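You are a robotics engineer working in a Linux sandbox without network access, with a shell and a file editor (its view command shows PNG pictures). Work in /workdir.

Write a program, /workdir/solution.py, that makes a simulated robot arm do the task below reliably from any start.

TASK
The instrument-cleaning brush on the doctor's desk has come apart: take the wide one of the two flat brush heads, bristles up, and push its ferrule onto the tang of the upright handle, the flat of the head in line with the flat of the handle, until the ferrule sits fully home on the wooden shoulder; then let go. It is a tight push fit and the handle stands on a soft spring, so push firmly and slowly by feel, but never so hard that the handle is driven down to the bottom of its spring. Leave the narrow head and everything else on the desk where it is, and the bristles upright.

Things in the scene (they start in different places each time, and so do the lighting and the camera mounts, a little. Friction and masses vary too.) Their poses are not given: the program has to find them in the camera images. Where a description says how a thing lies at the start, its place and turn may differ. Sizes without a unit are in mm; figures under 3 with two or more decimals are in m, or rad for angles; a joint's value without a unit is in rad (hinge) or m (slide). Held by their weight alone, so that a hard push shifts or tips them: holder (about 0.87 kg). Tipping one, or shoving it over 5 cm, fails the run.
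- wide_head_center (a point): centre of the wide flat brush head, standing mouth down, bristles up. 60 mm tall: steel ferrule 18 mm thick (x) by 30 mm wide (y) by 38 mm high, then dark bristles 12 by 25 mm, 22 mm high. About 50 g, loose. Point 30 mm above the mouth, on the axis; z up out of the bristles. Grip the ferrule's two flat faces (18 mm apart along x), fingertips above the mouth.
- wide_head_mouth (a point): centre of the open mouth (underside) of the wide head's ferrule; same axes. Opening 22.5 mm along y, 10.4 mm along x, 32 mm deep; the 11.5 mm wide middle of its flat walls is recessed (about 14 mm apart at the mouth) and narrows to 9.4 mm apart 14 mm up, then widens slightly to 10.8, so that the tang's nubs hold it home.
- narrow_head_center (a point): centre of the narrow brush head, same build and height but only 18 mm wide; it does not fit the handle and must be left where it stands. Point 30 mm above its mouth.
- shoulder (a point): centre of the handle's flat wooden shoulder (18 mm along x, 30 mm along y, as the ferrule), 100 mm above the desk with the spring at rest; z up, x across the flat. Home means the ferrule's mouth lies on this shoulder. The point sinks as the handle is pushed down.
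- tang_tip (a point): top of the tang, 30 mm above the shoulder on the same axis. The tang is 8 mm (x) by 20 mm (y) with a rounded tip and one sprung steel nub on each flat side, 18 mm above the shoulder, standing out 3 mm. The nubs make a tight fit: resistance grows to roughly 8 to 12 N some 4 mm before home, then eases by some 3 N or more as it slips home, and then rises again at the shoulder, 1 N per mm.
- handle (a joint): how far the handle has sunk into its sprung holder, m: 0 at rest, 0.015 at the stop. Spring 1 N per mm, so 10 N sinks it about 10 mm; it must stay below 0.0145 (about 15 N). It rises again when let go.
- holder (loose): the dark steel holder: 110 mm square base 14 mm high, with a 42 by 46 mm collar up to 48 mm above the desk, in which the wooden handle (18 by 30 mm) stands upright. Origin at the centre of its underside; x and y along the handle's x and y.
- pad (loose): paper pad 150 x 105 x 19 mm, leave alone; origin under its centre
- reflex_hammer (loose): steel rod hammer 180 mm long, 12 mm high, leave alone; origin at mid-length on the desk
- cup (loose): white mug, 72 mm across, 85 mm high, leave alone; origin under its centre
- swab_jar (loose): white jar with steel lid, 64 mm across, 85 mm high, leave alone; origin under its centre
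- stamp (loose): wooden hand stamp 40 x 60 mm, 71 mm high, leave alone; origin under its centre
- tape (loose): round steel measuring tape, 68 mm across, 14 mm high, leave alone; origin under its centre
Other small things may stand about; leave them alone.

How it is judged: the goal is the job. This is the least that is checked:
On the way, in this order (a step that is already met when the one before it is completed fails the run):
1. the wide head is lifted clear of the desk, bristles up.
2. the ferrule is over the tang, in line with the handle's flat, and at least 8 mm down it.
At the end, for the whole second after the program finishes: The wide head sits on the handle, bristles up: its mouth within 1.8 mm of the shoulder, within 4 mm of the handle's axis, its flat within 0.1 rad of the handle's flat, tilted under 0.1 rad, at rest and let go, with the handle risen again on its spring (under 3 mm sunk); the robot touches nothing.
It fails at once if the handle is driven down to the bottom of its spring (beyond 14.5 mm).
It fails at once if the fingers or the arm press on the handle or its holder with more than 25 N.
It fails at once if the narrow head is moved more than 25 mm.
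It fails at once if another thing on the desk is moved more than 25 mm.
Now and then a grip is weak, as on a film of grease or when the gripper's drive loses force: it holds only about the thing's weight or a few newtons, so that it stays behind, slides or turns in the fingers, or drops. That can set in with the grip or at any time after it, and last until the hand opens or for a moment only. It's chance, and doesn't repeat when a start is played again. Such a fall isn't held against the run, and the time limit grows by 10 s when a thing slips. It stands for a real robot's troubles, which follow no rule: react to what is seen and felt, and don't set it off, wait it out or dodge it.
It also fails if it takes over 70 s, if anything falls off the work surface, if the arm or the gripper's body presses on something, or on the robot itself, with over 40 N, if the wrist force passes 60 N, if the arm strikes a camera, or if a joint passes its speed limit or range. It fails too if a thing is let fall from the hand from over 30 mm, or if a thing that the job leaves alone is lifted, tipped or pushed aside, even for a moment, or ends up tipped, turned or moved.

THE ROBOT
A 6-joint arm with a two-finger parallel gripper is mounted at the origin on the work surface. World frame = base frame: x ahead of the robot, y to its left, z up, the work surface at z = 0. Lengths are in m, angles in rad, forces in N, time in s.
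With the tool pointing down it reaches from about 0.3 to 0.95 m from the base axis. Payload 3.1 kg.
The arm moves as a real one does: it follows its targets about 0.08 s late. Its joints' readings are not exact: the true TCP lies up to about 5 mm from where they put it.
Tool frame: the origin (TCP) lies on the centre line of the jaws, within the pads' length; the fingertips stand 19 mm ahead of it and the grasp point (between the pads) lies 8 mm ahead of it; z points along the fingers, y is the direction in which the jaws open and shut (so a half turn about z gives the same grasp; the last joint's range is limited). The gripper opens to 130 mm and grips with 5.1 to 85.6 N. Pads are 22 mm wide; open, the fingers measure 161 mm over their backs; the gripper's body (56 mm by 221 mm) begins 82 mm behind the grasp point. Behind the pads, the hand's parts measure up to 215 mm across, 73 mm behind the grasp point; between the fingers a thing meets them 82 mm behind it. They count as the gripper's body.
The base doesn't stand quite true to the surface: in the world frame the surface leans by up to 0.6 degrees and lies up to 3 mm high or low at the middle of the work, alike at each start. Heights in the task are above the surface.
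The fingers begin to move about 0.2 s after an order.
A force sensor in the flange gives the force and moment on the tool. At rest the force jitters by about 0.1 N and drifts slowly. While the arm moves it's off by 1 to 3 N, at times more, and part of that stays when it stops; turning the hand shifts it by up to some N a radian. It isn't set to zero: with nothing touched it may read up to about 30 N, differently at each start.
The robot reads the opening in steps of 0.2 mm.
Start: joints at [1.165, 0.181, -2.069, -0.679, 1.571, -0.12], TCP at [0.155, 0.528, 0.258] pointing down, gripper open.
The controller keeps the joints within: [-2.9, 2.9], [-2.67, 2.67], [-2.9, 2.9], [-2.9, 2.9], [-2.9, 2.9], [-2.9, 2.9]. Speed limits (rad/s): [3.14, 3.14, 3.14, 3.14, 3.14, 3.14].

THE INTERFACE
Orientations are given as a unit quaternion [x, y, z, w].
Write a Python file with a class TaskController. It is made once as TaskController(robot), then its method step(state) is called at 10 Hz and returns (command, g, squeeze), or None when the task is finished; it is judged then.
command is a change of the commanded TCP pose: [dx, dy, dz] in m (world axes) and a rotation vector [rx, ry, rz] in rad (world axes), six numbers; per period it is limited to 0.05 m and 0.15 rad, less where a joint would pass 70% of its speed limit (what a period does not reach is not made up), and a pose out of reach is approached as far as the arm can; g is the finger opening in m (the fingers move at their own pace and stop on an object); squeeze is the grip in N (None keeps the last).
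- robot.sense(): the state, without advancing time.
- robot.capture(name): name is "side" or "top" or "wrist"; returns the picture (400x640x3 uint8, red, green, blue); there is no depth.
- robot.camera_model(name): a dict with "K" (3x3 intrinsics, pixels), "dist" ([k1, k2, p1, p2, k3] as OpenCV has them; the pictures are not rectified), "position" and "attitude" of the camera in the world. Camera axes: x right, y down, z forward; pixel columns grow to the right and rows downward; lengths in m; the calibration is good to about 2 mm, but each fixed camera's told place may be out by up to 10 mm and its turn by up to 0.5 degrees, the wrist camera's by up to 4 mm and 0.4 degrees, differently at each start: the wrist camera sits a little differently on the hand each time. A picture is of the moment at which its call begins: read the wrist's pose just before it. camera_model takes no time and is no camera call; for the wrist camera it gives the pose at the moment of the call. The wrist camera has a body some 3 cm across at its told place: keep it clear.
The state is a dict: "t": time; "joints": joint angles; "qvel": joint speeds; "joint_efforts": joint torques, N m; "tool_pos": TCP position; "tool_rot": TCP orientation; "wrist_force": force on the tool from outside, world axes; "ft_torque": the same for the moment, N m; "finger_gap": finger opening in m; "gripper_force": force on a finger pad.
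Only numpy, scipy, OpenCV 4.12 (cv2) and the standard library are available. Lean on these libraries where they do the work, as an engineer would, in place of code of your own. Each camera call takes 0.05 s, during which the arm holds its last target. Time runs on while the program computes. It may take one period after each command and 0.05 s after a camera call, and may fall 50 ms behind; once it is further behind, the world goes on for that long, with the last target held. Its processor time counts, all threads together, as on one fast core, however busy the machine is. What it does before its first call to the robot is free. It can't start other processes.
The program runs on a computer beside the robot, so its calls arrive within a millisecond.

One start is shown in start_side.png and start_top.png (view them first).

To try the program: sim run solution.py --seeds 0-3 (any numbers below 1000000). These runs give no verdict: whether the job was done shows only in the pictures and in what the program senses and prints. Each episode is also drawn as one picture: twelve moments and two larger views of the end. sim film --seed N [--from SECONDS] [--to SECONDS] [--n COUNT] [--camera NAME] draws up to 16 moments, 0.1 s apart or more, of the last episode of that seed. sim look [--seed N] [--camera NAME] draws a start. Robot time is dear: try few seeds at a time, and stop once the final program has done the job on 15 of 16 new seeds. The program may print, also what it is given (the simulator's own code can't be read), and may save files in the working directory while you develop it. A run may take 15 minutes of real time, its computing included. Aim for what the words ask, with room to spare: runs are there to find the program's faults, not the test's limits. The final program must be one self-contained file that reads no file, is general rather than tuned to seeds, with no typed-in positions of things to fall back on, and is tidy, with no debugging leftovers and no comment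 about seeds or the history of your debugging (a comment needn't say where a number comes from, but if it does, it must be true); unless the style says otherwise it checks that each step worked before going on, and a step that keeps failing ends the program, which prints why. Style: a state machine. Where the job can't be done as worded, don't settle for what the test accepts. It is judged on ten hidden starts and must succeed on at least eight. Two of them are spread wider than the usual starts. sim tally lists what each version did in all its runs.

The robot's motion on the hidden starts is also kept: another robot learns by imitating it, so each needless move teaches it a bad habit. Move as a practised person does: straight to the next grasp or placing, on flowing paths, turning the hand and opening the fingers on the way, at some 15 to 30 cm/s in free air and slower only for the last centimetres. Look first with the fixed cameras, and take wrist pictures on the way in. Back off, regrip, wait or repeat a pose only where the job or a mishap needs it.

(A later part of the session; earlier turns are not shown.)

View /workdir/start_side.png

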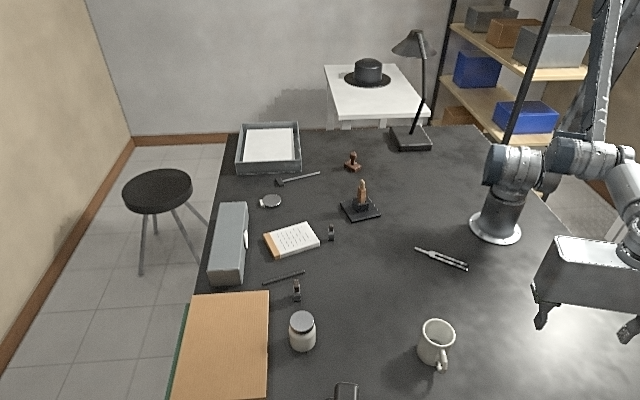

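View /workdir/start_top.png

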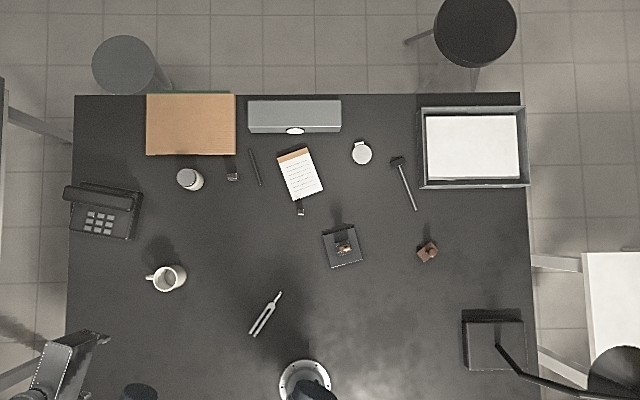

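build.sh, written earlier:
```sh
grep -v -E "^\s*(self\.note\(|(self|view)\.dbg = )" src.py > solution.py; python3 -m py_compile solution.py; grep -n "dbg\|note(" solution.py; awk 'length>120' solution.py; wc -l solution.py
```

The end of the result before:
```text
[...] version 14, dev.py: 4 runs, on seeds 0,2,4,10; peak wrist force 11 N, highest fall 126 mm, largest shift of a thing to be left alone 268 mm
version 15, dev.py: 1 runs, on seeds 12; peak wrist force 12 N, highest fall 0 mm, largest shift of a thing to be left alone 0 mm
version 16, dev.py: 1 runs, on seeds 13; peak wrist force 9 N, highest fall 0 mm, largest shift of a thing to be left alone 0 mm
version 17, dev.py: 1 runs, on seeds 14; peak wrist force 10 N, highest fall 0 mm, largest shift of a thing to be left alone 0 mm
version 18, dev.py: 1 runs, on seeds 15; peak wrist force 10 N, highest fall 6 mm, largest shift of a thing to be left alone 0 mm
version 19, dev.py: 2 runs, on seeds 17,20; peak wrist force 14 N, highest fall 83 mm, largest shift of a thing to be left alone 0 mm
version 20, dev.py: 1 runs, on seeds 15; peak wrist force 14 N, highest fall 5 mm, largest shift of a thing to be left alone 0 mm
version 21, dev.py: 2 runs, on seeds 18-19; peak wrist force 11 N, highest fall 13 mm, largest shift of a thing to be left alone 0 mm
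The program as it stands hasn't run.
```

```bash
cd /workdir && sh build.sh && sim run solution.py --seeds 100-103
```

```text
1148 solution.py
seed 100: ran (14.8 s, 0.3 s of it while the program computed)
  peaks (forces smoothed over 0.04 s; joint_speed as a share of its limit): {'wrist_N': 12.05, 'joint_speed': 0.42}
  printed:
    Home: peak 11.8 N, eased to 9.0 N, last 11.9 N, gap 0.2 mm.
    The head sits on the handle.
seed 101: ran (18.24 s, 0.29 s of it while the program computed)
  peaks (forces smoothed over 0.04 s; joint_speed as a share of its limit): {'wrist_N': 11.38, 'joint_speed': 0.26}
  printed:
    4.9 s: the grip does not hold in the lift
    Home: peak 11.5 N, eased to 8.3 N, last 10.8 N, gap 0.5 mm.
    The head sits on the handle.
seed 102: ran (13.59 s, 0.29 s of it while the program computed)
  peaks (forces smoothed over 0.04 s; joint_speed as a share of its limit): {'wrist_N': 9.45, 'joint_speed': 0.39}
  printed:
    Home: peak 9.5 N, eased to 6.6 N, last 9.6 N, gap -0.5 mm.
    The head sits on the handle.
seed 103: ran (13.5 s, 0.3 s of it while the program computed)
  peaks (forces smoothed over 0.04 s; joint_speed as a share of its limit): {'wrist_N': 10.24, 'joint_speed': 0.36}
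  printed:
    Home: peak 9.5 N, eased to 6.6 N, last 9.8 N, gap 0.0 mm.
    The head sits on the handle.
seed 100 drawn, picture: /workdir/pics/film_117_100.png
seed 101 drawn, picture: /workdir/pics/film_117_101.png
seed 102 drawn, picture: /workdir/pics/film_117_102.png
seed 103 drawn, picture: /workdir/pics/film_117_103.png
4 run
```

View /workdir/pics/film_117_101.png

View /workdir/pics/film_117_100.png

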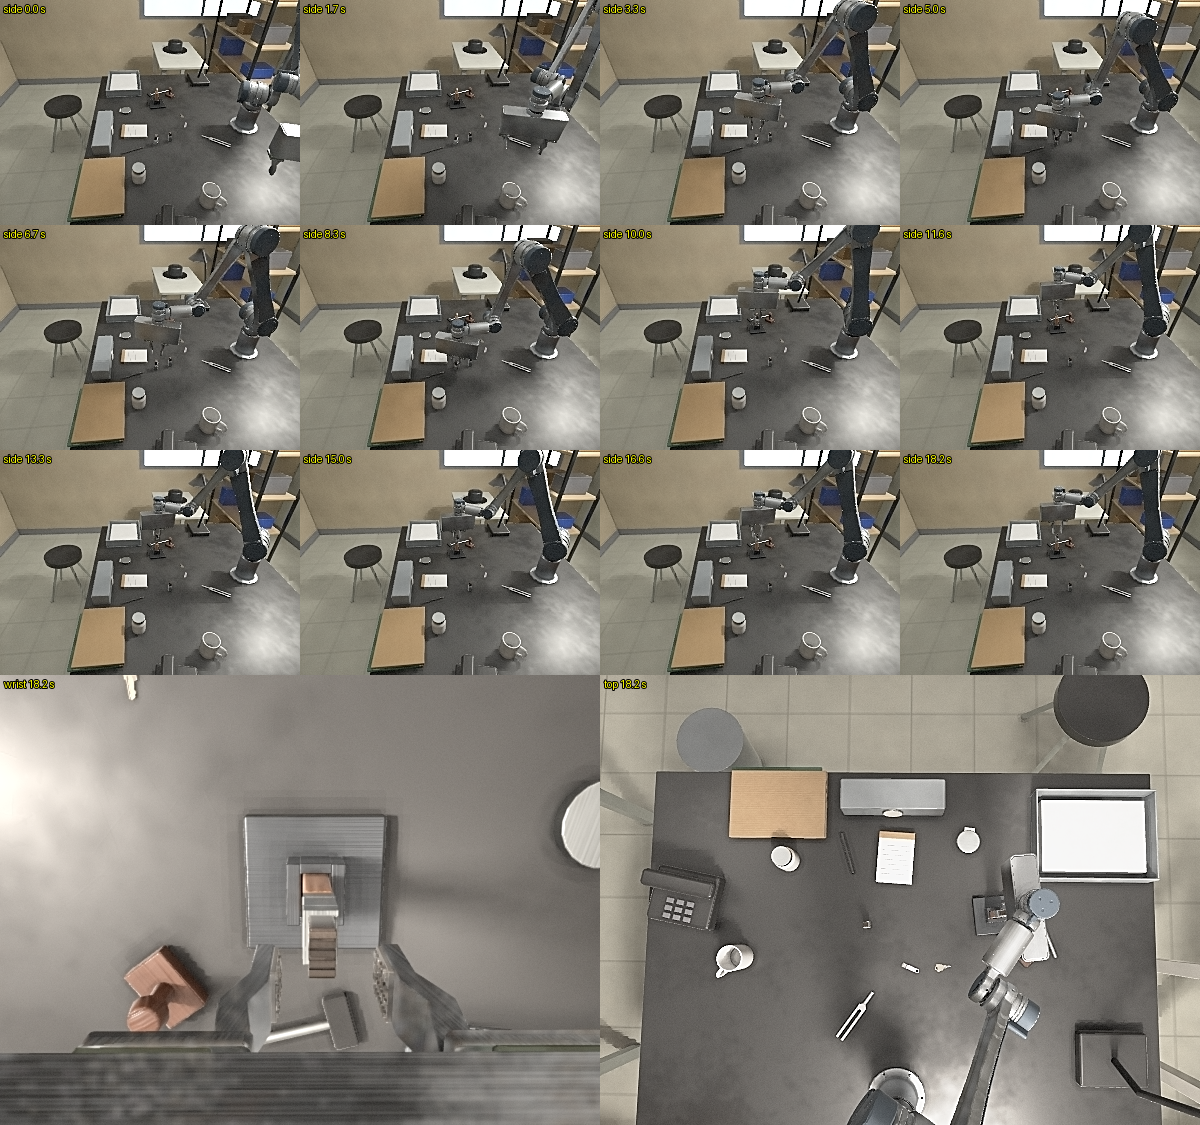

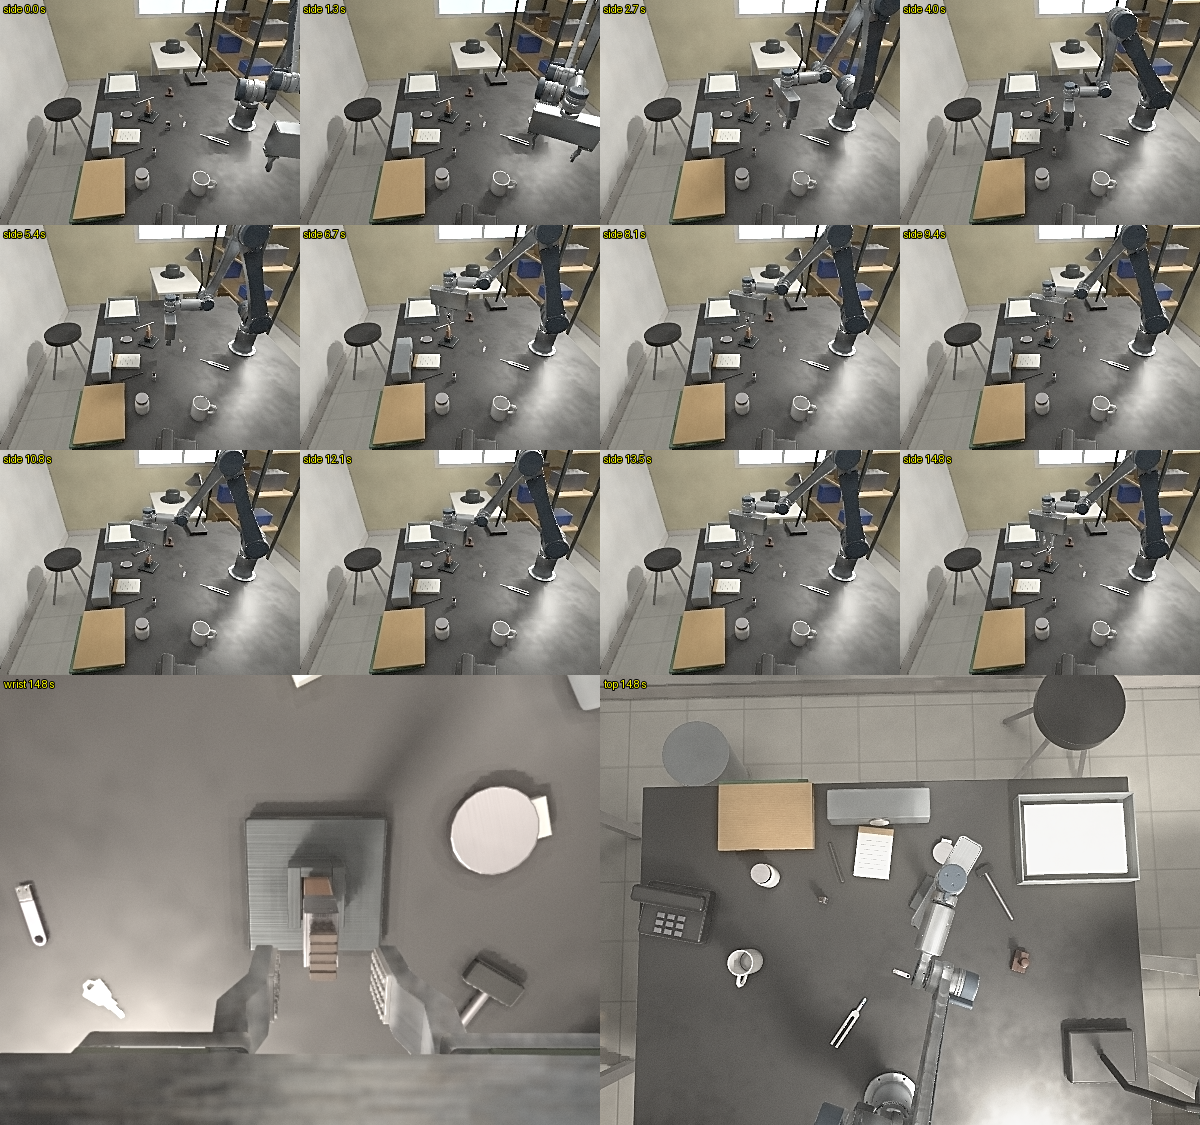

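```bash
cd /workdir && sim film --seed 101 --from 4.0 --to 6.2 --n 12 --camera wrist
```

```bash
cd /workdir && sim run solution.py --seeds 104-109
```

```text
picture: /workdir/pics/part_2_101.png
```

```text
seed 104: ran (17.57 s, 0.28 s of it while the program computed)
  peaks (forces smoothed over 0.04 s; joint_speed as a share of its limit): {'wrist_N': 10.42, 'joint_speed': 0.46}
  printed:
    5.1 s: the grip does not hold in the lift
    Home: peak 10.0 N, eased to 7.3 N, last 10.6 N, gap 1.0 mm.
    The head sits on the handle.
seed 105: ran (13.62 s, 0.28 s of it while the program computed)
  peaks (forces smoothed over 0.04 s; joint_speed as a share of its limit): {'wrist_N': 11.51, 'joint_speed': 0.24}
  printed:
    Home: peak 11.5 N, eased to 7.9 N, last 10.7 N, gap -0.3 mm.
    The head sits on the handle.
seed 106: ran (14.26 s, 0.31 s of it while the program computed)
  peaks (forces smoothed over 0.04 s; joint_speed as a share of its limit): {'wrist_N': 11.6, 'joint_speed': 0.35}
  printed:
    Home: peak 11.6 N, eased to 8.6 N, last 11.7 N, gap 2.0 mm.
    The head sits on the handle.
seed 107: ran (14.04 s, 0.34 s of it while the program computed)
  peaks (forces smoothed over 0.04 s; joint_speed as a share of its limit): {'wrist_N': 12.05, 'joint_speed': 0.42}
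  printed:
    Home: peak 12.6 N, no easing, last 12.6 N, gap 1.4 mm.
    The head sits on the handle.
seed 108: ran (13.52 s, 0.28 s of it while the program computed)
  peaks (forces smoothed over 0.04 s; joint_speed as a share of its limit): {'wrist_N': 11.09, 'joint_speed': 0.46}
  printed:
    Home: peak 10.6 N, eased to 7.0 N, last 10.1 N, gap 0.0 mm.
    The head sits on the handle.
seed 109: ran (13.92 s, 0.33 s of it while the program computed)
  peaks (forces smoothed over 0.04 s; joint_speed as a share of its limit): {'wrist_N': 10.09, 'joint_speed': 0.47}
  printed:
    Home: peak 9.7 N, eased to 6.3 N, last 9.6 N, gap 0.8 mm.
    The head sits on the handle.
seed 104 drawn, picture: /workdir/pics/film_123_104.png
seed 105 drawn, picture: /workdir/pics/film_123_105.png
seed 106 drawn, picture: /workdir/pics/film_123_106.png
seed 107 drawn, picture: /workdir/pics/film_123_107.png
seed 108 drawn, picture: /workdir/pics/film_123_108.png
seed 109 drawn, picture: /workdir/pics/film_123_109.png
6 run
```

View /workdir/pics/part_2_101.png

View /workdir/pics/film_123_107.png

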